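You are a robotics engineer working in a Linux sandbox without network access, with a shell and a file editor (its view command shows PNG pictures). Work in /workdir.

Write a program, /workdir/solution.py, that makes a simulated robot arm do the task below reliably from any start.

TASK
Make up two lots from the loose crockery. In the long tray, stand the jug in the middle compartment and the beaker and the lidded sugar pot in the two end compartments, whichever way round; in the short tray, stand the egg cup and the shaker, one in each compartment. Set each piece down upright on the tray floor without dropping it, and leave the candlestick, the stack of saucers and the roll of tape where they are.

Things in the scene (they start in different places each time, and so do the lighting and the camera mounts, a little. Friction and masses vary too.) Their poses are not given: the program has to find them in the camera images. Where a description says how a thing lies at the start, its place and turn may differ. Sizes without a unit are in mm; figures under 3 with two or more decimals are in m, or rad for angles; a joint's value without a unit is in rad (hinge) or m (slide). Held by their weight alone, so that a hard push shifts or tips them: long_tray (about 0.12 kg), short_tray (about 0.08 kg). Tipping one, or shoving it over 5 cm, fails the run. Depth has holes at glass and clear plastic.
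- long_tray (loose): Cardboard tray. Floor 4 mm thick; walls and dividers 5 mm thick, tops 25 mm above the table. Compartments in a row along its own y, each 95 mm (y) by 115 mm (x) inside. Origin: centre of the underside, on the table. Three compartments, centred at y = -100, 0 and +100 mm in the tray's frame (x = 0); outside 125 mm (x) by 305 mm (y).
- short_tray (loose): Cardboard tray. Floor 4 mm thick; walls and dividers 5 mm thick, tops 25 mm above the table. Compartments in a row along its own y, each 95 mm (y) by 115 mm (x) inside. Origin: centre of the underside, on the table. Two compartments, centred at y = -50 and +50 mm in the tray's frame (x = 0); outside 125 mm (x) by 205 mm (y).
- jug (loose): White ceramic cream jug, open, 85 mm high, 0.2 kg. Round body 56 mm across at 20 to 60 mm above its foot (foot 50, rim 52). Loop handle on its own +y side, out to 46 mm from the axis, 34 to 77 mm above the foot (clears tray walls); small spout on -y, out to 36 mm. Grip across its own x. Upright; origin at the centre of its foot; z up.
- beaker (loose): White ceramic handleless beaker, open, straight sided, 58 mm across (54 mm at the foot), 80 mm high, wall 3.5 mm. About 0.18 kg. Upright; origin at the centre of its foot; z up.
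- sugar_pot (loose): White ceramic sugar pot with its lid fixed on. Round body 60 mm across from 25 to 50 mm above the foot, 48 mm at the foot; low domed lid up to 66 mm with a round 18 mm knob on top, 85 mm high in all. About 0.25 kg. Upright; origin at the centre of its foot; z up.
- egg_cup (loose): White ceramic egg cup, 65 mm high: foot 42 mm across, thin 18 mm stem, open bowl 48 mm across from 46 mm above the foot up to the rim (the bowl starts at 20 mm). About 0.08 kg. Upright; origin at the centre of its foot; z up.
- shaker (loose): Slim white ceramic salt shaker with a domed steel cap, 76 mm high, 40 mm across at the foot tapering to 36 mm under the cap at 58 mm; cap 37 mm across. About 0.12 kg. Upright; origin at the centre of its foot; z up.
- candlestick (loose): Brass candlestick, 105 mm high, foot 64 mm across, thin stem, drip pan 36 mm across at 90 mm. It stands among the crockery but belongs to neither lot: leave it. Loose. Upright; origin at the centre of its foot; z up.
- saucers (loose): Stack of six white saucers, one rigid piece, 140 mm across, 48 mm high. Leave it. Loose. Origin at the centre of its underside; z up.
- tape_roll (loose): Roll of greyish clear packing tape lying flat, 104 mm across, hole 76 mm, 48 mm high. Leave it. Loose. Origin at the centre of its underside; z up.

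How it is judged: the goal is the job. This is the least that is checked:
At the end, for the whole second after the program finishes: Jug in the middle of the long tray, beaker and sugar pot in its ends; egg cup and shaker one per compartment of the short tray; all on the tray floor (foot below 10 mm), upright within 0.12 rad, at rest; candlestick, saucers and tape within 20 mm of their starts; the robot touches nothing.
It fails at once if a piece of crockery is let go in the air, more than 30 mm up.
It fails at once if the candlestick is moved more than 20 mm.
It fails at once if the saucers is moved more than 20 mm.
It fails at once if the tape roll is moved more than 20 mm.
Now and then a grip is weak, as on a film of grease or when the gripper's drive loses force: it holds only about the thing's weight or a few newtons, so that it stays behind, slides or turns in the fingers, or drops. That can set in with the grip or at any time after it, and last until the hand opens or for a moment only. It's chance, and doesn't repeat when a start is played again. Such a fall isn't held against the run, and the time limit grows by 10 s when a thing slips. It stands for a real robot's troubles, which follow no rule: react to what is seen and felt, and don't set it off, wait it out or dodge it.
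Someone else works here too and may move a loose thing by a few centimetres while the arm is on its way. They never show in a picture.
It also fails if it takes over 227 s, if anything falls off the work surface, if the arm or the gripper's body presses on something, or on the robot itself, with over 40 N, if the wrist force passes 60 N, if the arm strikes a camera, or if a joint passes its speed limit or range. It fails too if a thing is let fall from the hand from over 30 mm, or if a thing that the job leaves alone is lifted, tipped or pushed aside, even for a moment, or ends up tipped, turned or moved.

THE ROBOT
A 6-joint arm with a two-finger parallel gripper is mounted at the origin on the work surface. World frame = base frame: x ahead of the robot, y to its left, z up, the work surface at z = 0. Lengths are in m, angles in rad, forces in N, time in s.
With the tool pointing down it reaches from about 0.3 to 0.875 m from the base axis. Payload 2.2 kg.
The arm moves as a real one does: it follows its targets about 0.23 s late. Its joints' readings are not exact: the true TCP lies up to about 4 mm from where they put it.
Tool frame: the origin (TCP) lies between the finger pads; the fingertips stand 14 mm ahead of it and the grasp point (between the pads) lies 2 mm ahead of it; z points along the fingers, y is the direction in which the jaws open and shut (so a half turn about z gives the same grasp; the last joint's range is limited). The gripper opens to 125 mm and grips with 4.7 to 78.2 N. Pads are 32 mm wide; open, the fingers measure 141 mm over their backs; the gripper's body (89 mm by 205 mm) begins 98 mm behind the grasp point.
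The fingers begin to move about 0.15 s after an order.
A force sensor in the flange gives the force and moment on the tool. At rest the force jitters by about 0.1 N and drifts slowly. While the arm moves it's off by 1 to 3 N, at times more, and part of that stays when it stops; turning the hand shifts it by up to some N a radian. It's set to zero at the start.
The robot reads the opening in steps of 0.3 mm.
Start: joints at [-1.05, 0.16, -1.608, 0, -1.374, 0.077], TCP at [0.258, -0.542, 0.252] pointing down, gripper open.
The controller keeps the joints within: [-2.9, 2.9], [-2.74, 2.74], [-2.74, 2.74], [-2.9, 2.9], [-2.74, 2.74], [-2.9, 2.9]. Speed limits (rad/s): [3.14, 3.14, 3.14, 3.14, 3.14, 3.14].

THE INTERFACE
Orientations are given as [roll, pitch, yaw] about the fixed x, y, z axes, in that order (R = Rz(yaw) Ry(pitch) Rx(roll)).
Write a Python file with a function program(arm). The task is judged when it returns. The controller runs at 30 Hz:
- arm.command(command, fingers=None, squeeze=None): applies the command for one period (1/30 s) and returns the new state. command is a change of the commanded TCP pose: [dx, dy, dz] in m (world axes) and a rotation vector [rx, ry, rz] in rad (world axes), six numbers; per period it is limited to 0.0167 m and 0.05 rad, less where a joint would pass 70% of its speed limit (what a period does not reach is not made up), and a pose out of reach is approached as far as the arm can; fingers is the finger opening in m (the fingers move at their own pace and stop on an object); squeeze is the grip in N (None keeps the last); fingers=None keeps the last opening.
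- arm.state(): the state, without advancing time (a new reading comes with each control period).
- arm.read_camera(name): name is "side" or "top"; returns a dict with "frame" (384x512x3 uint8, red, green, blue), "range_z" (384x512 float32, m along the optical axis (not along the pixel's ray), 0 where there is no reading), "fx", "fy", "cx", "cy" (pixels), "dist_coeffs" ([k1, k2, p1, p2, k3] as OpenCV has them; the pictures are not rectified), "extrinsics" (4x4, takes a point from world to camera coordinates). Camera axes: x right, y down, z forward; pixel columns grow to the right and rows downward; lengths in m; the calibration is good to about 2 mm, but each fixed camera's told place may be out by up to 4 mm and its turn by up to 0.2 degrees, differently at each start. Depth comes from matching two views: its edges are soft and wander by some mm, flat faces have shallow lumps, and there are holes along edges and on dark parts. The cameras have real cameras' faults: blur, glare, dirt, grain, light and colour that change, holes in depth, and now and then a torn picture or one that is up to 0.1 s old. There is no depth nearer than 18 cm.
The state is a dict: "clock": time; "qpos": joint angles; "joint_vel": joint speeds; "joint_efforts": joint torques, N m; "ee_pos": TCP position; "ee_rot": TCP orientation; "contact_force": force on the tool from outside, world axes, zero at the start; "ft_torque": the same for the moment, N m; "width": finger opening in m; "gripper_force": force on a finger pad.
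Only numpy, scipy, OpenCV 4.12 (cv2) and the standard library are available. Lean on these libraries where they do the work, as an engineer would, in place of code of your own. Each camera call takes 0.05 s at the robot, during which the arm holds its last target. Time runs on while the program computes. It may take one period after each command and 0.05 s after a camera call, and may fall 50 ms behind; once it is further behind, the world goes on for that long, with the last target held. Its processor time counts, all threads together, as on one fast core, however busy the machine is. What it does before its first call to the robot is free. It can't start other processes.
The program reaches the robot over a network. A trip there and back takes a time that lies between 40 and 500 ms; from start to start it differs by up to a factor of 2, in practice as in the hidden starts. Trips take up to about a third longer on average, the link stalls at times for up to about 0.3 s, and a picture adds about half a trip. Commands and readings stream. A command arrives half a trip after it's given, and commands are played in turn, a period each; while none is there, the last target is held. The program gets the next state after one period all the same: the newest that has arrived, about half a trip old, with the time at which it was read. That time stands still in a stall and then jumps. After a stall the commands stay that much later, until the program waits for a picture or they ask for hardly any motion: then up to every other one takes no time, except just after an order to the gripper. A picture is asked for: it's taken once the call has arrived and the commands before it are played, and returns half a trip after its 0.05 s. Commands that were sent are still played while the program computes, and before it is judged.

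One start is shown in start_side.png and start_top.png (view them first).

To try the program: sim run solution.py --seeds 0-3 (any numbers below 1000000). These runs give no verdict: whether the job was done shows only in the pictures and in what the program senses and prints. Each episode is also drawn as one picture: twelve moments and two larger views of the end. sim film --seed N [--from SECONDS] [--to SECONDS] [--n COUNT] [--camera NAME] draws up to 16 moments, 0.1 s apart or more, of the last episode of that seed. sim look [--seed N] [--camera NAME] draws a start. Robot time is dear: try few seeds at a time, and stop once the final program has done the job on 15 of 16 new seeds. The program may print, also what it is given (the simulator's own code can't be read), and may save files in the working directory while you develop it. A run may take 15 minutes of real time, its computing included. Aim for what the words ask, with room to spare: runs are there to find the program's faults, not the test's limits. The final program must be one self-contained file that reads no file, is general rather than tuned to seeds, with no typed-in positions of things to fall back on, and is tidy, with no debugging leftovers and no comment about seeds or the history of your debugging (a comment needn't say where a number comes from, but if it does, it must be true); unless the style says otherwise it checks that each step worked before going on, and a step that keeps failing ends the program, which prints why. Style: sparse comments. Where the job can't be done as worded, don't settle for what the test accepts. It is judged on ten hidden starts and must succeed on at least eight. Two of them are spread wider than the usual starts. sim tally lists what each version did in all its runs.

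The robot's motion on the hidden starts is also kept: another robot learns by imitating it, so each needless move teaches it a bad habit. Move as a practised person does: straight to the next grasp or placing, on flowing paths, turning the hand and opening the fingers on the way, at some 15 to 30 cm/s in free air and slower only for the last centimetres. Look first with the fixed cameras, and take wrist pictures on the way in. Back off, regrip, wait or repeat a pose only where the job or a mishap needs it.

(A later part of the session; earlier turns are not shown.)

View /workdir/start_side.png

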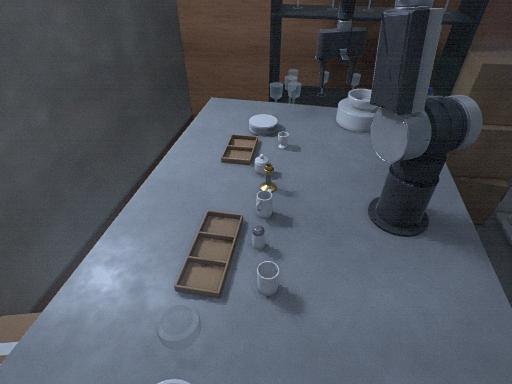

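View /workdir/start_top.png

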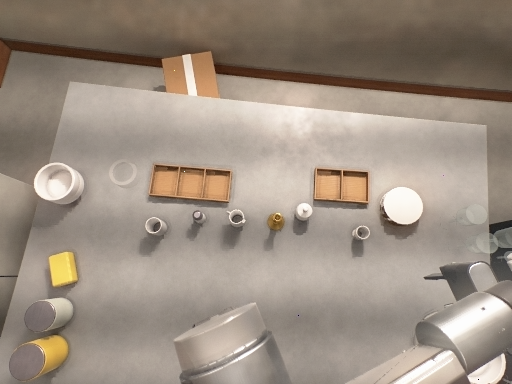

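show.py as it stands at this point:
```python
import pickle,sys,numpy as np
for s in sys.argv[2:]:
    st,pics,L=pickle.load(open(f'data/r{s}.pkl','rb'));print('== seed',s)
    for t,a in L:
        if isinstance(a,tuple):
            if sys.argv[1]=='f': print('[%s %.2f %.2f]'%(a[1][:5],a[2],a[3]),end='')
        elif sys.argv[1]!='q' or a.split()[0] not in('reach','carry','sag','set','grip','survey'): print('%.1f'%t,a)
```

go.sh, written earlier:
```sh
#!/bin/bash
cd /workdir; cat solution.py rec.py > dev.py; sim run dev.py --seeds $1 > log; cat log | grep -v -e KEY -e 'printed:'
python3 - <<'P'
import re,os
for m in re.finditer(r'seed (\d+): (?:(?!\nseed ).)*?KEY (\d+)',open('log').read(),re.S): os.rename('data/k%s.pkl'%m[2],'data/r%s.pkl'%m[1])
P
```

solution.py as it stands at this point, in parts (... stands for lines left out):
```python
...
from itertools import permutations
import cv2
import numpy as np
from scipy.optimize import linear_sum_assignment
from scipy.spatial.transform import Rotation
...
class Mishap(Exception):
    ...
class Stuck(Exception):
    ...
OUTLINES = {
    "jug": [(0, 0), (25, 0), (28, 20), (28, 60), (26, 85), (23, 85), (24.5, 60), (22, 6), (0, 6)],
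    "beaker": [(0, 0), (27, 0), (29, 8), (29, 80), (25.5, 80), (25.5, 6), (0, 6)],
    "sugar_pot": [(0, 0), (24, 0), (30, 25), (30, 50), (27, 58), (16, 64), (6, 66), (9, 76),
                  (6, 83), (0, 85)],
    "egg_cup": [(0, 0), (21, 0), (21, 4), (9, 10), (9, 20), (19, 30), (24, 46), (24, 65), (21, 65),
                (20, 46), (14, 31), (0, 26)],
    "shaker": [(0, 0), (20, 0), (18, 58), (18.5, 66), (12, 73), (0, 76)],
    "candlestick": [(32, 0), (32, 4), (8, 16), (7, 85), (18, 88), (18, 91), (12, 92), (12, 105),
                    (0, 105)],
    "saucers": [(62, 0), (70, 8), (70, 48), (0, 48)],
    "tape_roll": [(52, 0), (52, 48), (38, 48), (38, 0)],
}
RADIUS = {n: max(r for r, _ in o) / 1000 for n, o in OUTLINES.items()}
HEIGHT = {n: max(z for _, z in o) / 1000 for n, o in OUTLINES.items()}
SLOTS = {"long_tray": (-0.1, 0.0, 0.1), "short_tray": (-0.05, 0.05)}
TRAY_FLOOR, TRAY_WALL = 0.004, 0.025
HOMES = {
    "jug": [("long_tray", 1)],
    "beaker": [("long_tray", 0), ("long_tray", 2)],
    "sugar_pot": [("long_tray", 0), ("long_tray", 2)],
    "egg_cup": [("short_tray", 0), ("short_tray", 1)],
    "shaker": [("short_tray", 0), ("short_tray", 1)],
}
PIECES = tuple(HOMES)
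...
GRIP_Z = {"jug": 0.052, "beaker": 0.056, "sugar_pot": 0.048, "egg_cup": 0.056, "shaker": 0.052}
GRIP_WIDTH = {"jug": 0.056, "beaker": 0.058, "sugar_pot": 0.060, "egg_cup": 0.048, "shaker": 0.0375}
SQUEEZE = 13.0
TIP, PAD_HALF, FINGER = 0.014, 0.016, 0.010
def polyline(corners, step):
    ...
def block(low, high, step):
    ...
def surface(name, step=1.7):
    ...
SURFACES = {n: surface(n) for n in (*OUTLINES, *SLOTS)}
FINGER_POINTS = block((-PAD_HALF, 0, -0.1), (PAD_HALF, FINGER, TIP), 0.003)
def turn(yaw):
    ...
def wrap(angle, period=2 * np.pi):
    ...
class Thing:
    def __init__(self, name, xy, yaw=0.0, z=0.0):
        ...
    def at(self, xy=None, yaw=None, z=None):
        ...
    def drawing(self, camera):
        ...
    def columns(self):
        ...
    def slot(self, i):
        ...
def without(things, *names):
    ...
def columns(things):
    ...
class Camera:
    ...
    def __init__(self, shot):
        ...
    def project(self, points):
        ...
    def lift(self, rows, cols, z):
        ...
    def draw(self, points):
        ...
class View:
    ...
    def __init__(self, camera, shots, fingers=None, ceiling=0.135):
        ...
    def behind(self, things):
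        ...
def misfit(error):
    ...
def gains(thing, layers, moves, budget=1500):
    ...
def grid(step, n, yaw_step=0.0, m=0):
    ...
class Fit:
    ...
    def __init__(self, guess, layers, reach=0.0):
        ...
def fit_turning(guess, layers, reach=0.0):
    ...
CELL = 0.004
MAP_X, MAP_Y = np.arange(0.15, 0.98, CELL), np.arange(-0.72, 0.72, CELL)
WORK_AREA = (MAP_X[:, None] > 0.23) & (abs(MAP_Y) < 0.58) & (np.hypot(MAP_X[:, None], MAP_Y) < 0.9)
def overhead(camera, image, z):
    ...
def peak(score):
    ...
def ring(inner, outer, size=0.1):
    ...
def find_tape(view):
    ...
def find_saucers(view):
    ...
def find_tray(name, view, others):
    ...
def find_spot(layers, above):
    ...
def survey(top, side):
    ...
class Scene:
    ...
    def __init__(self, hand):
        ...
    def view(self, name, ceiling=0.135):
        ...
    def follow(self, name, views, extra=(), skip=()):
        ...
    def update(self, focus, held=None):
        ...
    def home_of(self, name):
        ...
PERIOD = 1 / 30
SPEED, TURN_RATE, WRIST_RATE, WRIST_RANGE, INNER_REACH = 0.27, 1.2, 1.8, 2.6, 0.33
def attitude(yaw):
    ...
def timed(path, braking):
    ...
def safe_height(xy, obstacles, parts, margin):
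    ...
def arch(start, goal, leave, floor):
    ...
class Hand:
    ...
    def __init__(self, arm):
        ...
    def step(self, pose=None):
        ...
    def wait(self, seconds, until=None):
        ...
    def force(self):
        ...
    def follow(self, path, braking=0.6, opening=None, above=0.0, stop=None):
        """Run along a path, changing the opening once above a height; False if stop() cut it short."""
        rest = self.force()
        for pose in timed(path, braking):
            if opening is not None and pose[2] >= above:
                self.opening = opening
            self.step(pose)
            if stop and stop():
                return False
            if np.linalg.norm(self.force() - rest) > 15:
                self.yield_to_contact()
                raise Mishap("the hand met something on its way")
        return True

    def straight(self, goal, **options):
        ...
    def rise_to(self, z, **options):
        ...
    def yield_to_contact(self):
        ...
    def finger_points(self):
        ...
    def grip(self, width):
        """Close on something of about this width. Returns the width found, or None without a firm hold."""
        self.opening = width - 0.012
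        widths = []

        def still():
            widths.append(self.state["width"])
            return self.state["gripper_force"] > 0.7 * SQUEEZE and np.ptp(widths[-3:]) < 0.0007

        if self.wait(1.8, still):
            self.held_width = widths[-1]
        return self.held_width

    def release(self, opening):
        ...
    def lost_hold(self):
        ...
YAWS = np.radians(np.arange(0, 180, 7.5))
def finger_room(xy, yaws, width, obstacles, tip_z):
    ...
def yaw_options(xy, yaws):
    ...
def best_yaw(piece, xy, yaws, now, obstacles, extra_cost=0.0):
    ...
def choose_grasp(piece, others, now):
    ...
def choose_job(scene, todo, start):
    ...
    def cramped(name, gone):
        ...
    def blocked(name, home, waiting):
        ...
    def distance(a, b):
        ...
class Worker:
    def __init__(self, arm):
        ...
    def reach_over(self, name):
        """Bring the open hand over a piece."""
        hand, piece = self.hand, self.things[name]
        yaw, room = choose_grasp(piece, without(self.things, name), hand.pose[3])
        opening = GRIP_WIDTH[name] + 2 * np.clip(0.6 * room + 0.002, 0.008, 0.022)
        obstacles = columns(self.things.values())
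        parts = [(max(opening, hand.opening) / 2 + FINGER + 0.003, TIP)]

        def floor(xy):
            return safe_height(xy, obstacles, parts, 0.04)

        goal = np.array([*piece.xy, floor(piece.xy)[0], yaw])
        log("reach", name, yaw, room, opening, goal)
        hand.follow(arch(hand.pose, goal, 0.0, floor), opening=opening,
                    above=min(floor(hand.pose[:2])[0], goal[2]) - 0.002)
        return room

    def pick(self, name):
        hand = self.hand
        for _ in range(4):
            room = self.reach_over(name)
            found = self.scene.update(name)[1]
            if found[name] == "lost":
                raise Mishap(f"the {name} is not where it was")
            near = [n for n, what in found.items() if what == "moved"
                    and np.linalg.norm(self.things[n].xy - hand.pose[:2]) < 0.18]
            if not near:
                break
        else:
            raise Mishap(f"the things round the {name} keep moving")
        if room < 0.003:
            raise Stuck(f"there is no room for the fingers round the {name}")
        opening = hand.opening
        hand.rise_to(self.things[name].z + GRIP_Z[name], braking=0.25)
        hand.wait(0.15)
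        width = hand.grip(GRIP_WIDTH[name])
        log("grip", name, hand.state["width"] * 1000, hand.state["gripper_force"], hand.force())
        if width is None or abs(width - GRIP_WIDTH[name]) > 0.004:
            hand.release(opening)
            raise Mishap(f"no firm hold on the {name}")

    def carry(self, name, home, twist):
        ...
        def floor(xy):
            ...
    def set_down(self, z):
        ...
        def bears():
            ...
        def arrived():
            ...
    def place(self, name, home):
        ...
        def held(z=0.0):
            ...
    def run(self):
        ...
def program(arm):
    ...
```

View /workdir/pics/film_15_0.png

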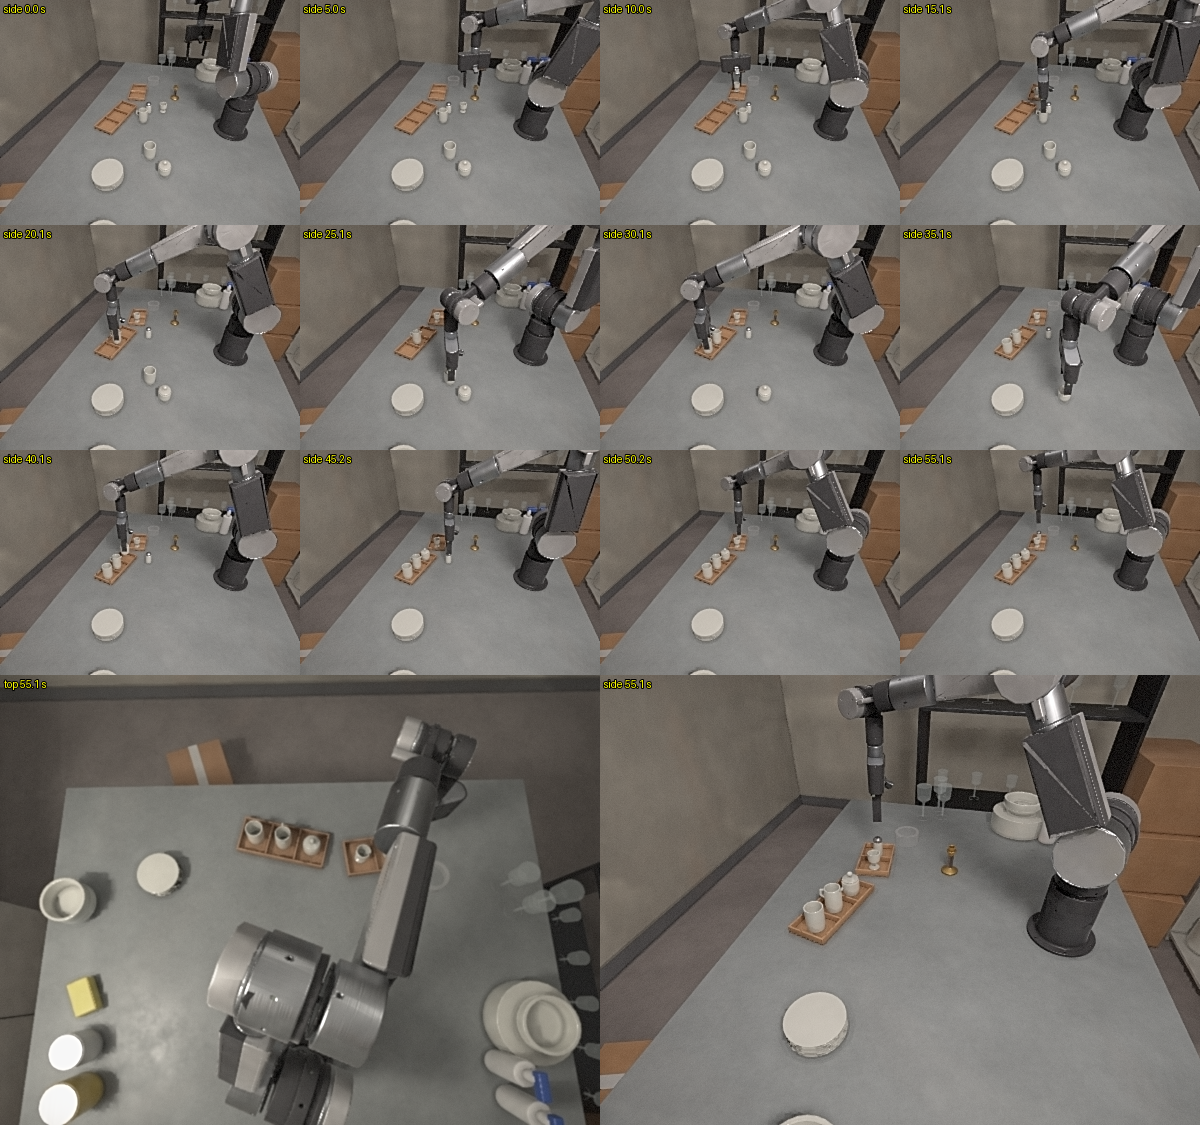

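```bash
cd /workdir; python3 - <<'E'
s=open('solution.py').read()
s=s.replace('''        rest = self.force()
        for pose in timed(path, braking):''','''        rest, yaw = self.force(), self.pose[3]
        for pose in timed(path, braking):''')
s=s.replace("if np.linalg.norm(self.force() - rest) > 15:","if np.linalg.norm(self.force() - rest) > 13 + 7 * abs(pose[3] - yaw):  # turning shifts the zero")
s=s.replace("abs(width - GRIP_WIDTH[name]) > 0.004","abs(width - GRIP_WIDTH[name]) > 0.006").replace("self.opening = width - 0.012","self.opening = width - 0.014")
s=s.replace('''        goal = np.array([*piece.xy, floor(piece.xy)[0], yaw])
''','''        # A finger on the side camera's side must stay above its line of sight.
        sight = self.scene.cameras["side"].pos - [*piece.xy, HEIGHT[name]]
        facing = np.sin(yaw - np.arctan2(sight[1], sight[0])) ** 2
        in_sight = piece.z + HEIGHT[name] + TIP + 0.02 + 0.05 * facing * sight[2] / np.hypot(*sight[:2])
        goal = np.array([*piece.xy, max(floor(piece.xy)[0], in_sight), yaw])
''')
open('solution.py','w').write(s)
E
./go.sh 2-7; python3 show.py q 2 3 4 5 6 7; python3 show.py a 2 3 4 5 6 7 | grep -e grip -e set -e surv -e == | cut -c1-60
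```

```text
seed 2: ran (61.93 s, 2.38 s of it while the program computed)
  peaks (forces smoothed over 0.04 s; joint_speed as a share of its limit): {'wrist_N': 14.91, 'joint_speed': 0.28}; upsets: ['jug was moved 19 mm at 13.5 s']
seed 3: ran (49.61 s, 0.85 s of it while the program computed)
  peaks (forces smoothed over 0.04 s; joint_speed as a share of its limit): {'wrist_N': 10.2, 'joint_speed': 0.24}; upsets: ['jug was moved 25 mm at 20.8 s']
seed 4: ran (47.76 s, 0.93 s of it while the program computed)
  peaks (forces smoothed over 0.04 s; joint_speed as a share of its limit): {'wrist_N': 10.53, 'joint_speed': 0.25}
    Stopped: the sugar_pot slipped out of the hand
seed 5: ran (52.95 s, 0.91 s of it while the program computed)
  peaks (forces smoothed over 0.04 s; joint_speed as a share of its limit): {'wrist_N': 7.88, 'joint_speed': 0.25}
seed 6: ran (51.31 s, 0.84 s of it while the program computed)
  peaks (forces smoothed over 0.04 s; joint_speed as a share of its limit): {'wrist_N': 7.93, 'joint_speed': 0.25}
seed 7: ran (49.86 s, 0.95 s of it while the program computed)
  peaks (forces smoothed over 0.04 s; joint_speed as a share of its limit): {'wrist_N': 7.55, 'joint_speed': 0.25}
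seed 2 drawn, picture: /workdir/pics/film_21_2.png
seed 3 drawn, picture: /workdir/pics/film_21_3.png
seed 4 drawn, picture: /workdir/pics/film_21_4.png
seed 5 drawn, picture: /workdir/pics/film_21_5.png
seed 6 drawn, picture: /workdir/pics/film_21_6.png
seed 7 drawn, picture: /workdir/pics/film_21_7.png
6 run
== seed 2
14.8   REFIT jug 0.80 0.20 2.12 -1.09 [ 59. -72.] 0.00
19.6   REFIT jug 0.64 0.85 7.07 -8.23 [-39.  72.] 0.00
== seed 3
21.4   REFIT jug 0.93 0.92 25.16 8.82 [-13.  20.] 0.00
== seed 4
44.5 MISHAP the sugar_pot slipped out of the hand
== seed 5
== seed 6
== seed 7
== seed 2
0.0 survey 0.77 0.88 {'saucers': [0.549, -0.468], 'long_tray
0.0 survey 0.80 1.41 {'saucers': [0.549, -0.467], 'long_tray
0.0 survey 0.82 1.29 {'saucers': [0.549, -0.467], 'long_tray
11.7 grip beaker 58.31 13.00 [-0.535 -0.338  0.978]
16.3 set -1.20 0.67 5.38
22.0 grip shaker 36.36 13.00 [ 0.074 -0.268  0.977]
27.2 set -3.73 -0.87 4.17
32.0 grip jug 54.19 13.01 [-1.304 -0.858  1.469]
36.2 set -1.20 0.63 5.06
41.7 grip sugar_pot 59.34 13.01 [-0.503 -0.017  1.864]
46.0 set -1.20 0.81 4.85
50.9 grip egg_cup 45.96 12.81 [-0.01   0.187  1.32 ]
57.4 set -10.00 -6.15 4.63
== seed 3
0.0 survey 0.85 3.44 {'saucers': [0.553, 0.519], 'long_tray'
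6.0 grip beaker 56.59 12.99 [-0.129 -0.24   2.219]
9.4 set -1.20 0.68 8.24
13.6 grip egg_cup 45.62 12.84 [-0.459  0.196  0.174]
18.6 set -1.20 0.54 4.09
23.2 grip sugar_pot 59.68 13.01 [-0.538 -0.071  1.487]
27.0 set -1.20 0.68 5.05
31.6 grip shaker 36.70 13.02 [-0.382  0.08   1.16 ]
35.2 set -1.20 2.13 4.35
40.5 grip jug 53.16 13.02 [-0.015 -0.965  1.286]
45.6 set -1.20 0.70 4.38
== seed 4
0.0 survey 0.78 2.81 {'saucers': [0.513, -0.491], 'long_tray
6.8 grip beaker 57.28 13.00 [0.287 0.439 1.762]
11.9 set -1.20 1.70 8.74
17.1 grip egg_cup 45.62 12.82 [-0.12  -0.45   1.131]
20.9 set -1.20 0.85 4.11
25.4 grip shaker 36.70 13.01 [-0.445  0.028  1.26 ]
29.3 set -1.20 0.90 4.10
34.3 grip jug 54.88 13.02 [ 0.362 -0.77   1.536]
38.5 set -1.20 0.84 5.43
43.5 grip sugar_pot 59.00 13.00 [-0.112 -0.583  1.608]
== seed 5
0.0 survey 0.85 2.56 {'saucers': [0.535, -0.48], 'long_tray'
7.1 grip beaker 56.59 13.00 [-0.494 -0.732 -0.267]
10.8 set -1.20 0.85 5.96
16.9 grip shaker 36.70 13.03 [-0.627 -0.452  2.899]
21.1 set -1.20 1.04 5.57
25.8 grip egg_cup 45.96 12.75 [-0.229 -0.339  1.402]
29.4 set -1.20 0.76 4.15
34.7 grip sugar_pot 59.00 13.01 [-2.938 -1.17   4.472]
39.7 set -1.20 0.82 6.06
44.5 grip jug 53.16 13.00 [-1.63  -1.534  1.041]
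48.5 set -1.20 0.67 4.48
== seed 6
0.0 survey 0.86 4.57 {'saucers': [0.522, 0.54], 'long_tray':
6.1 grip egg_cup 45.28 12.86 [-0.348 -0.201  0.602]
10.4 set -1.20 0.64 4.07
15.0 grip sugar_pot 59.00 13.00 [-0.738 -0.414  1.257]
19.3 set -1.20 0.85 5.04
24.4 grip beaker 58.65 13.00 [-0.837 -0.406  2.232]
28.4 set -1.20 1.00 6.72
33.0 grip shaker 36.70 13.02 [-0.612  0.155  1.511]
37.4 set -1.20 0.78 5.21
42.4 grip jug 53.16 13.01 [-2.719  0.354  1.662]
46.9 set -1.20 0.92 6.59
== seed 7
0.0 survey 0.86 3.36 {'saucers': [0.553, -0.45], 'long_tray'
6.7 grip jug 53.16 13.01 [-3.266  0.983  1.599]
10.4 set -1.20 0.78 7.41
15.6 grip egg_cup 45.62 12.85 [-3.614  0.507  1.364]
18.8 set -1.20 0.82 5.08
24.1 grip shaker 36.70 13.01 [-3.942  0.468  1.146]
28.1 set -1.20 0.86 4.36
33.1 grip sugar_pot 59.00 13.01 [-4.048  0.294  1.648]
37.3 set -1.20 0.90 6.01
42.0 grip beaker 58.65 13.00 [-3.275  0.126  0.365]
45.9 set -1.20 0.86 4.41
```

```bash
cd /workdir; python3 show.py f 2 ; python3 show.py a 3 | sed -n 8,16p; cat > tr.py <<'E'
import pickle,sys,numpy as np
np.set_printoptions(precision=1,suppress=True,linewidth=200)
st,pics,L=pickle.load(open(f'data/r{sys.argv[1]}.pkl','rb'))
for c,f,s in st[::int(sys.argv[4])]:
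    if float(sys.argv[2])<s['clock']<float(sys.argv[3]): print('%.2f'%s['clock'],s['ee_pos']*1000,s['contact_force'],s['ft_torque']*100,'%.1f %.1f %.0f'%(s['width']*1000,s['gripper_force'],f*1000))
E
python3 tr.py 4 43.2 46 2; python3 tr.py 2 50.5 58 4; python3 tr.py 3 20 22 5; python3 tr.py 2 13 14.5 5; sim film --seed 4 --from 43.3 --to 46 --n 8 --camera side
```

View /workdir/pics/film_21_2.png

```text
== seed 2
0.0 survey 0.77 0.88 {'saucers': [0.549, -0.468], 'long_tray': [0.565, 0.095], 'short_tray': [0.702, -0.092], 'sugar_pot': [0.349, 0.277], 'jug': [0.519, -0.152], 'beaker': [0.343, -0.361], 'candlestick': [0.444, 0.211], 'shaker': [0.387, -0.186], 'egg_cup': [0.422, 0.109], 'tape_roll': [0.606, 0.504]}
0.0 survey 0.80 1.41 {'saucers': [0.549, -0.467], 'long_tray': [0.566, 0.095], 'short_tray': [0.702, -0.092], 'sugar_pot': [0.35, 0.279], 'jug': [0.519, -0.152], 'beaker': [0.343, -0.361], 'shaker': [0.387, -0.185], 'candlestick': [0.444, 0.211], 'egg_cup': [0.423, 0.11], 'tape_roll': [0.606, 0.504]}
0.0 survey 0.82 1.29 {'saucers': [0.549, -0.467], 'long_tray': [0.566, 0.094], 'short_tray': [0.701, -0.093], 'sugar_pot': [0.349, 0.278], 'jug': [0.519, -0.152], 'beaker': [0.342, -0.361], 'shaker': [0.386, -0.185], 'candlestick': [0.444, 0.211], 'egg_cup': [0.422, 0.109], 'tape_roll': [0.606, 0.504]}
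0.0 reach beaker -1.13 0.04 0.10 [ 0.342 -0.361  0.119 -1.127]
[beake 0.89 0.84][sauce 0.89 0.93][long_ 0.93 0.99][short 0.88 0.98][sugar 1.03 0.99][jug 0.99 0.84][shake 1.01 0.89][candl 1.05 0.85][egg_c 0.94 0.90]11.7 grip beaker 58.31 13.00 [-0.535 -0.338  0.978]
11.7 carry beaker ('long_tray', 0) -1.13 0.04 [ 0.546 -0.004  0.108 -1.127]
[long_ 0.98 0.92][sauce 1.36 0.06][short 0.92 0.87][sugar 0.98 0.96][jug -0.22 0.38]14.8   REFIT jug 0.80 0.20 2.12 -1.09 [ 59. -72.] 0.00
[shake 1.06 0.90][candl 1.07 0.92][egg_c 0.91 0.95]14.8 sag -8.00 [1.002 0.982 0.918 0.918 0.874 0.813 0.736 0.691 0.675] 0.59
16.3 set -1.20 0.67 5.38
16.9 reach shaker -1.13 0.04 0.08 [ 0.386 -0.185  0.115 -1.127]
[shake 0.90 0.91][sauce 0.95 0.69][long_ 0.98 0.89][short 0.93 0.97][sugar 1.02 0.99][jug -0.66 0.96]19.6   REFIT jug 0.64 0.85 7.07 -8.23 [-39.  72.] 0.00
[beake 1.00 0.80][candl 1.05 0.84][egg_c 0.95 0.90]19.6 reach shaker -1.13 0.04 0.08 [ 0.386 -0.185  0.115 -1.127]
[shake 1.05 0.93][sauce 0.84 0.69][long_ 0.93 0.88][short 0.85 0.99][sugar 1.02 0.98][jug 0.93 0.90][beake 1.01 0.80][candl 1.06 0.82][egg_c 0.90 0.86]22.0 grip shaker 36.36 13.00 [ 0.074 -0.268  0.977]
22.0 carry shaker ('short_tray', 0) -1.13 0.04 [ 0.69  -0.142  0.104 -1.127]
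[short 0.79 0.92][sauce 0.93 0.97][long_ 0.95 0.88][sugar 0.99 0.97][jug 0.85 0.89][beake 1.01 0.77][candl 1.09 0.87][egg_c 0.89 0.86]24.7 sag -4.00 [1.027 1.013 0.959 0.899 0.839 0.773 0.72  0.663 0.61 ] 0.43
27.2 set -3.73 -0.87 4.17
27.8 reach jug -1.75 0.04 0.10 [ 0.538 -0.161  0.123 -1.745]
[jug 0.84 0.83][sauce 0.89 0.32][long_ 1.00 0.90][short 0.81 0.89][sugar 1.01 0.96][beake 0.99 0.81][shake 1.01 0.64][candl 1.06 0.82][egg_c 0.89 0.82]32.0 grip jug 54.19 13.01 [-1.304 -0.858  1.469]
32.0 carry jug ('long_tray', 1) -1.48 0.04 [ 0.566  0.094  0.104 -1.484]
[long_ 1.01 0.76][sauce 1.00 0.61][short 1.06 0.60][sugar 1.04 0.98][beake 0.98 0.29][shake 1.98 0.06][candl 1.08 0.89][egg_c 0.95 0.93]34.8 sag -8.00 [0.921 0.891 0.844 0.81  0.756 0.714 0.649 0.621 0.571] 0.54
36.2 set -1.20 0.63 5.06
36.9 reach sugar_pot -0.96 0.04 0.10 [ 0.349  0.278  0.141 -0.96 ]
[sugar 1.01 0.97][sauce 0.93 0.98][long_ 0.99 0.64][short 0.86 0.88][jug 0.93 0.74][beake 1.03 0.71][shake 1.08 0.74][candl 1.11 0.70][egg_c 0.71 0.03]41.7 grip sugar_pot 59.34 13.01 [-0.503 -0.017  1.864]
41.7 carry sugar_pot ('long_tray', 2) -0.96 0.04 [ 0.585  0.192  0.13  -0.96 ]
[long_ 1.01 0.61][sauce 0.87 0.96][short 1.50 0.10][jug 1.07 0.31][beake 0.99 0.79][shake 0.00 0.00][candl 1.09 0.84][egg_c 0.93 0.93]44.2 sag -8.00 [1.018 1.013 1.    0.971 0.914 0.848 0.764 0.684 0.612] 0.62
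46.0 set -1.20 0.81 4.85
46.6 reach egg_cup -0.96 0.04 0.09 [ 0.422  0.109  0.141 -0.96 ]
[egg_c 0.98 0.88][sauce 0.79 0.00][long_ 1.01 0.55][short 0.83 0.85][sugar 1.03 0.79][jug 0.97 0.72][beake 1.03 0.61][shake 1.08 0.63][candl 1.05 0.84]50.9 grip egg_cup 45.96 12.81 [-0.01   0.187  1.32 ]
50.9 carry egg_cup ('short_tray', 1) -0.96 0.04 [ 0.711 -0.044  0.108 -0.96 ]
[short 0.84 0.68][sauce 0.92 0.95][long_ 0.89 0.62][sugar 0.93 0.77][jug 1.00 0.74][beake 0.94 0.74][shake 0.84 0.48][candl 1.07 0.89]53.7 sag -4.00 [0.979 1.008 1.    0.976 0.91  0.849 0.792 0.725 0.682] 0.42
57.4 set -10.00 -6.15 4.63
[jug 0.97 0.75][sauce 0.86 0.96][long_ 0.97 0.63][short 0.91 0.70][sugar 0.99 0.75][beake 0.99 0.77][shake 1.07 0.66][candl 1.03 0.79][egg_c 1.00 0.67]9.9 reach egg_cup -1.13 0.04 0.09 [ 0.447 -0.387  0.102 -1.127]
13.6 grip egg_cup 45.62 12.84 [-0.459  0.196  0.174]
13.6 carry egg_cup ('short_tray', 0) -1.13 0.04 [ 0.669  0.113  0.108 -1.127]
17.2 sag -8.00 [0.981 0.96  0.912 0.856 0.786 0.714 0.653 0.593 0.529] 0.60
18.6 set -1.20 0.54 4.09
19.2 reach sugar_pot -1.26 0.04 0.10 [ 0.46   0.199  0.121 -1.258]
21.4   REFIT jug 0.93 0.92 25.16 8.82 [-13.  20.] 0.00
23.2 grip sugar_pot 59.68 13.01 [-0.538 -0.071  1.487]
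23.2 carry sugar_pot ('long_tray', 2) -1.26 0.04 [ 0.504 -0.056  0.1   -1.258]
43.22 [452.5 147.9  49.2] [-0.1 -0.7 -0.2] [-0.3 -1.8 -0. ] 103.9 0.0 46
43.27 [452.6 148.   49. ] [ 0.1 -0.7 -0.1] [ 0.5 -2.   0.2] 99.5 0.0 46
43.33 [452.6 148.   48.8] [ 0.4 -0.3 -0.4] [-0.8 -2.1 -0.2] 86.8 0.0 46
43.43 [453.1 148.2  48.7] [ 0.8 -0.4  0.1] [ 11.7 -32.5   1.1] 60.7 0.9 46
43.49 [452.7 148.   48.7] [-0.3 -0.9  0.1] [-5.9  8.2 -0.3] 59.0 13.0 46
43.56 [452.8 148.   48.7] [ 0.1 -0.3  2. ] [ 4.6 13.8  0.5] 59.0 13.0 46
43.65 [452.8 148.1  48.5] [ 0.3 -0.1  1.5] [ 7.2 -4.7  0.2] 59.0 13.0 46
43.72 [452.8 148.1  48.5] [0.6 0.1 1.6] [ 4.5 -4.3 -0.5] 59.0 13.0 46
43.78 [452.8 148.1  48.5] [0.9 0.2 1.8] [  7.4 -10.1  -0.1] 59.0 13.0 46
43.85 [452.8 148.1  48.5] [0.9 0.1 1.7] [ 10.5 -14.1  -0.1] 59.0 13.0 46
43.92 [452.8 148.1  48.4] [1.2 0.2 1.9] [ 10.5 -15.6  -0.4] 59.0 13.0 46
43.98 [452.8 148.1  48.4] [1.  0.1 1.7] [ 12.  -20.2  -0.4] 59.0 13.0 46
44.05 [452.8 148.1  48.4] [1.2 0.5 1.8] [ 11.5 -20.7  -0.4] 59.0 13.0 46
44.12 [452.8 148.   48.4] [1.3 0.1 1.9] [ 11.1 -19.   -0.5] 59.0 13.0 46
44.18 [452.2 147.8  48.4] [ 1.8 -0.4 -1.2] [  8.7 -21.8  -0.5] 59.0 13.0 46
44.25 [449.7 146.8  49.8] [-0.6 -0.9 -3.7] [-2.5  1.8 -0. ] 59.0 13.0 46
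44.31 [448.8 146.4  53.5] [-0.6 -0.4 -4. ] [ 0.4 -2.3  0.2] 59.0 13.0 46
44.38 [449.5 146.7  61.6] [-2.2 -0.5 -2. ] [-8.6 12.1  0.3] 58.7 13.0 46
44.45 [451.5 147.4  69.9] [-1.9 -2.5  0.7] [-25.9  28.6   0.7] 54.2 13.2 46
44.52 [452.4 148.   78.1] [ 1.   0.7 -0.9] [ 18.  -11.3  -0.1] 49.7 0.0 46
44.58 [451.4 147.5  87.3] [ 0.9 -0.8 -1. ] [-4.   4.1  0.3] 47.0 0.0 46
44.58 [451.4 147.5  87.3] [ 0.9 -0.8 -1. ] [-4.   4.1  0.3] 47.0 0.0 46
44.64 [452.1 147.9 100.7] [-0.2 -1.9 -2.1] [-5.7  6.2  0.9] 46.3 0.0 46
44.77 [460.2 154.1 130.8] [-0.6 -1.4  0.4] [-7.4  6.6  0.2] 46.0 0.0 46
44.85 [468.4 161.3 146.5] [-2.1  0.3 -1.1] [-10.7   8.   -0.7] 46.0 0.0 46
44.92 [477.8 169.9 158.8] [0.1 0.2 1. ] [-3.8  0.9  0.4] 46.0 0.0 46
44.98 [488.  179.5 168.4] [-0.3 -0.9 -0.3] [-4.8  1.3  0.1] 46.0 0.0 46
45.05 [499.1 190.1 175.9] [-2.   0.   1.5] [-5.3  2.4 -0. ] 46.0 0.0 46
45.12 [510.9 201.3 181.5] [0.9 1.  0.1] [ 3.2 -4.   0. ] 46.0 0.0 46
45.15 [516.7 206.6 183.5] [ 1.7  1.6 -0.3] [ 15.  -21.2   0.4] 46.0 0.0 46
45.22 [524.  213.9 185.6] [1.3 0.9 0.7] [  9.7 -13.4   0.7] 46.0 0.0 46
45.31 [528.  218.6 186.5] [1.  0.1 0.6] [ 2.8 -6.6  0.7] 46.0 0.0 46
45.38 [529.1 220.2 186.9] [ 0.4 -0.6  0.6] [ 1.2 -3.7  0.2] 46.0 0.0 46
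45.45 [529.9 221.3 187.5] [ 0.3 -0.4  0.2] [-0.4 -2.5  0.2] 46.0 0.0 46
45.52 [530.4 222.  187.8] [ 0.4 -0.4  0. ] [-1.  -2.7  0.9] 46.0 0.0 46
50.56 [421.  108.4  57.7] [-0.2 -0.1 -0. ] [-0.3  0.8  0.4] 91.9 0.0 34
50.64 [421.1 108.4  57.1] [ 0.2 -0.2  0.1] [ 0.7 -0.2  0.5] 91.6 0.0 34
50.83 [421.1 108.4  56.6] [-0.1 -0.3  0.4] [ 4.8 -5.6  0.2] 50.8 0.5 34
50.95 [421.1 108.4  56.6] [0.  0.2 1.4] [-4.2  4.8  0.3] 46.0 12.8 34
51.08 [420.8 108.4  56.2] [0.  0.4 0. ] [ 0.6 -1.1 -1.4] 45.6 2.0 34
51.21 [420.7 108.4  56.2] [0.2 0.4 0.3] [ 0.3  0.6 -1. ] 45.6 1.7 34
51.38 [420.7 108.4  56.2] [-0.2  0.2  0.4] [-0.3 -0.2  0. ] 45.6 1.7 34
51.48 [420.7 108.4  56.2] [-0.2  0.5  0.5] [-0.2  0.  -0. ] 45.6 1.7 34
51.62 [419.4 107.9  57.6] [-0.3  0.1 -0.3] [ 0.4 -3.6 -0.8] 45.6 1.7 34
51.75 [418.2 107.5  68. ] [-0.2  1.1 -1.8] [0.3 1.8 0.9] 46.3 1.7 34
51.89 [420.9 107.9  90.8] [-0.6  1.6 -0. ] [5.1 4.8 0.3] 46.3 1.7 34
51.99 [426.3 105.6 109.8] [-1.1  1.5 -0.1] [ 6.5 13.  -0.4] 46.3 1.7 34
52.12 [442.4  98.2 133.3] [ 1.1 -0.2  0.4] [ 2.5 11.  -0.3] 46.3 1.7 34
52.29 [473.9  81.8 156.6] [-1.   1.5 -1.2] [ 1.4  4.6 -1.2] 46.3 1.7 34
52.36 [487.6  74.4 162.9] [-0.6 -0.7 -0.6] [ 1.8  2.5 -1. ] 46.3 1.7 34
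52.57 [534.   49.6 175.3] [-1.   0.2  1.1] [ 0.4  0.2 -0.1] 46.3 1.7 34
52.67 [559.   36.2 178.2] [-1.6  0.1 -0.1] [ 0.5 -0.3  0.6] 46.3 1.7 34
52.81 [589.   20.  178.5] [-1.3 -1.1  0.9] [-2.8 -0.5 -0.7] 46.3 1.7 34
52.95 [620.    3.7 175.6] [ 0.5 -0.9 -0.9] [ 0.2  0.8 -0.7] 46.3 1.7 34
53.74 [709.9 -44.1 110. ] [ 0.6  0.2 -0.3] [ 0.4 -1.1 -0.2] 46.3 1.7 34
53.92 [710.7 -44.3 109.3] [-0.2  0.3 -0.5] [-0.2 -0.3  0.1] 46.3 1.7 34
54.02 [710.7 -44.5 108.8] [-0.1  0.2 -0.4] [-0.   0.4 -0. ] 46.3 1.7 34
54.12 [710.7 -44.6 108.6] [-0.2  0.2 -0.6] [-0.1  0.2  0.3] 46.3 1.7 34
54.32 [711.3 -44.7 107.7] [-0.1 -0.5 -0.3] [ 0.3  3.1 -0.1] 46.3 1.7 34
54.43 [713.3 -44.7 103.9] [ 1.  -0.1  0.4] [ 0.1 -5.1 -0.3] 46.3 1.7 34
54.54 [711.5 -44.7  94.3] [-1.5  0.5 -0.2] [-0.4  5.5  0. ] 46.3 1.7 34
54.69 [710.8 -44.8  81.3] [ 1.  -0.  -0.6] [-0.7 -0.6  0.3] 46.3 1.7 34
54.84 [710.5 -44.9  70.4] [-0.2 -0.2 -0.1] [-0.8  1.1 -0.3] 46.3 1.7 34
54.98 [710.5 -44.9  63.9] [-0.3 -0.4 -0.7] [ 0.2 -0.3 -0.2] 46.3 1.7 34
55.11 [710.8 -44.9  61. ] [-0.4 -0.4  0.2] [-3.2  5.2 -0.2] 45.6 1.7 34
55.24 [711.  -44.9  60. ] [-0.5  0.   0.7] [-4.1  4.8  0.5] 45.6 1.7 34
55.33 [711.  -44.9  59.7] [-0.4  0.1  0.7] [-3.3  5.5 -1.3] 45.6 1.7 34
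55.48 [710.9 -44.9  59.3] [0.1 0.3 0.2] [-4.4  4.9 -0.1] 45.6 1.7 34
55.64 [710.8 -44.9  59.1] [-0.1 -0.1  0.4] [-4.5  4.5 -0.6] 45.6 1.7 34
55.77 [710.7 -44.9  59.1] [-0.4  0.3  0.7] [-4.5  4.4 -0.2] 45.6 1.7 34
55.86 [710.8 -44.9  58.9] [-0.2 -0.   1.1] [-3.6  4.4 -0.4] 45.6 1.7 34
56.03 [710.7 -44.9  58.3] [-0.7 -0.2  0.3] [-3.2  4.3 -0.5] 45.6 1.7 34
56.10 [710.7 -44.9  58. ] [-0.5 -0.2  0.6] [-3.6  4.9 -0.2] 45.6 1.7 34
56.30 [710.6 -44.9  57.3] [-0.5  0.1  0.1] [-3.9  4.6 -0.3] 45.6 1.7 34
56.40 [710.7 -44.9  57.1] [-0.3 -0.2  0.3] [-3.   4.6 -0.1] 45.6 1.7 34
56.58 [710.7 -44.9  56.5] [-0.6  0.1  0.6] [-3.1  4.7 -0.1] 45.6 1.7 34
56.71 [710.7 -44.9  56. ] [-0.1  0.1  0.3] [-3.4  4.6  0.8] 45.6 1.7 34
56.84 [710.7 -44.9  55.5] [ 0.3 -0.   0.2] [-3.   4.8 -0.3] 45.6 1.7 34
56.97 [710.7 -44.9  55. ] [ 0.2 -0.2  0.3] [-3.4  3.9  0.4] 45.6 1.7 34
57.09 [710.7 -44.9  54.5] [-0.3 -0.1  0.6] [-3.4  4.8 -0.3] 45.6 1.7 34
57.23 [710.7 -44.9  53.9] [-0.2 -0.   0.2] [-2.4  3.9 -0.2] 45.6 1.7 34
57.34 [710.8 -45.   53.9] [-0.4 -0.2  2.6] [-3.1 16.8  0.1] 44.9 13.0 34
57.51 [710.9 -45.   53.8] [-1.9  0.3  6.5] [-0.7 45.4 -1.8] 44.9 13.0 72
57.65 [710.9 -45.   53.8] [-2.8  0.4  8.5] [-0.4 63.7 -0.7] 44.9 13.0 72
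57.76 [711.  -45.1  53.8] [-3.2  0.3 10.5] [ 0.3 76.7 -0.9] 44.9 13.0 72
57.89 [711.  -45.1  53.8] [-3.9  0.7 12.3] [ 3.2 92.9 -2.1] 44.9 13.0 72
20.05 [668.2 112.1  89.2] [-0.4  0.4 -0.2] [ 1.4 -2.5 -0.2] 71.7 0.0 104
20.23 [665.1 113.9 111. ] [ 1.   0.2 -1. ] [ -4.4 -11.4  -1.1] 99.5 0.0 104
20.39 [644.2 122.9 126.9] [ 0.  -1.9 -1.1] [-3.7 -7.4 -0.6] 103.9 0.0 104
20.52 [618.9 133.9 136.3] [ 0.2 -1.3  1.2] [ 0.8 -4.5 -0.3] 103.9 0.0 104
20.71 [573.2 152.6 144.9] [-1.2 -2.4 -1.1] [-0.1 -0.2  0.1] 103.9 0.0 104
20.87 [534.9 168.7 147.3] [0.7 0.1 1. ] [ 0.6 -0.6  0.3] 103.9 0.0 104
21.53 [460.4 198.2 123.2] [-0.1 -0.2 -0.2] [ 1.1 -0.8  0.6] 103.9 0.0 104
21.73 [459.4 198.1 121.8] [ 0.4 -0.3  0.4] [0.2 0.3 0.5] 103.9 0.0 104
21.92 [459.3 198.4 120.5] [ 0.1 -0.2  0.2] [ 0.7 -0.7  0.4] 103.9 0.0 104
13.18 [ 383. -291.  161.] [ 0.8 -1.8 -2.5] [-2.4  0.6  1.2] 58.3 13.0 44
13.29 [ 396.5 -266.6  167.7] [ 0.4  0.9 -1.4] [-0.4  0.9  0.2] 58.3 13.0 44
13.51 [ 424.1 -217.8  175.8] [ 0.3 -0.1 -1.1] [-2.2  2.2  0.9] 58.3 13.0 44
13.65 [ 442.6 -186.   178.8] [ 0.3 -1.6 -0.3] [-2.1 -1.6  0.4] 58.3 13.0 44
13.81 [ 462.8 -149.5  178.6] [-0.3 -1.2 -0.8] [ 0.4 -0.3  0.8] 58.3 13.0 44
14.02 [ 489.7 -101.6  173.4] [-0.8 -1.7 -1.4] [ 1.8 -0.4  1. ] 58.3 13.0 44
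picture: /workdir/pics/part_0_4.png
```

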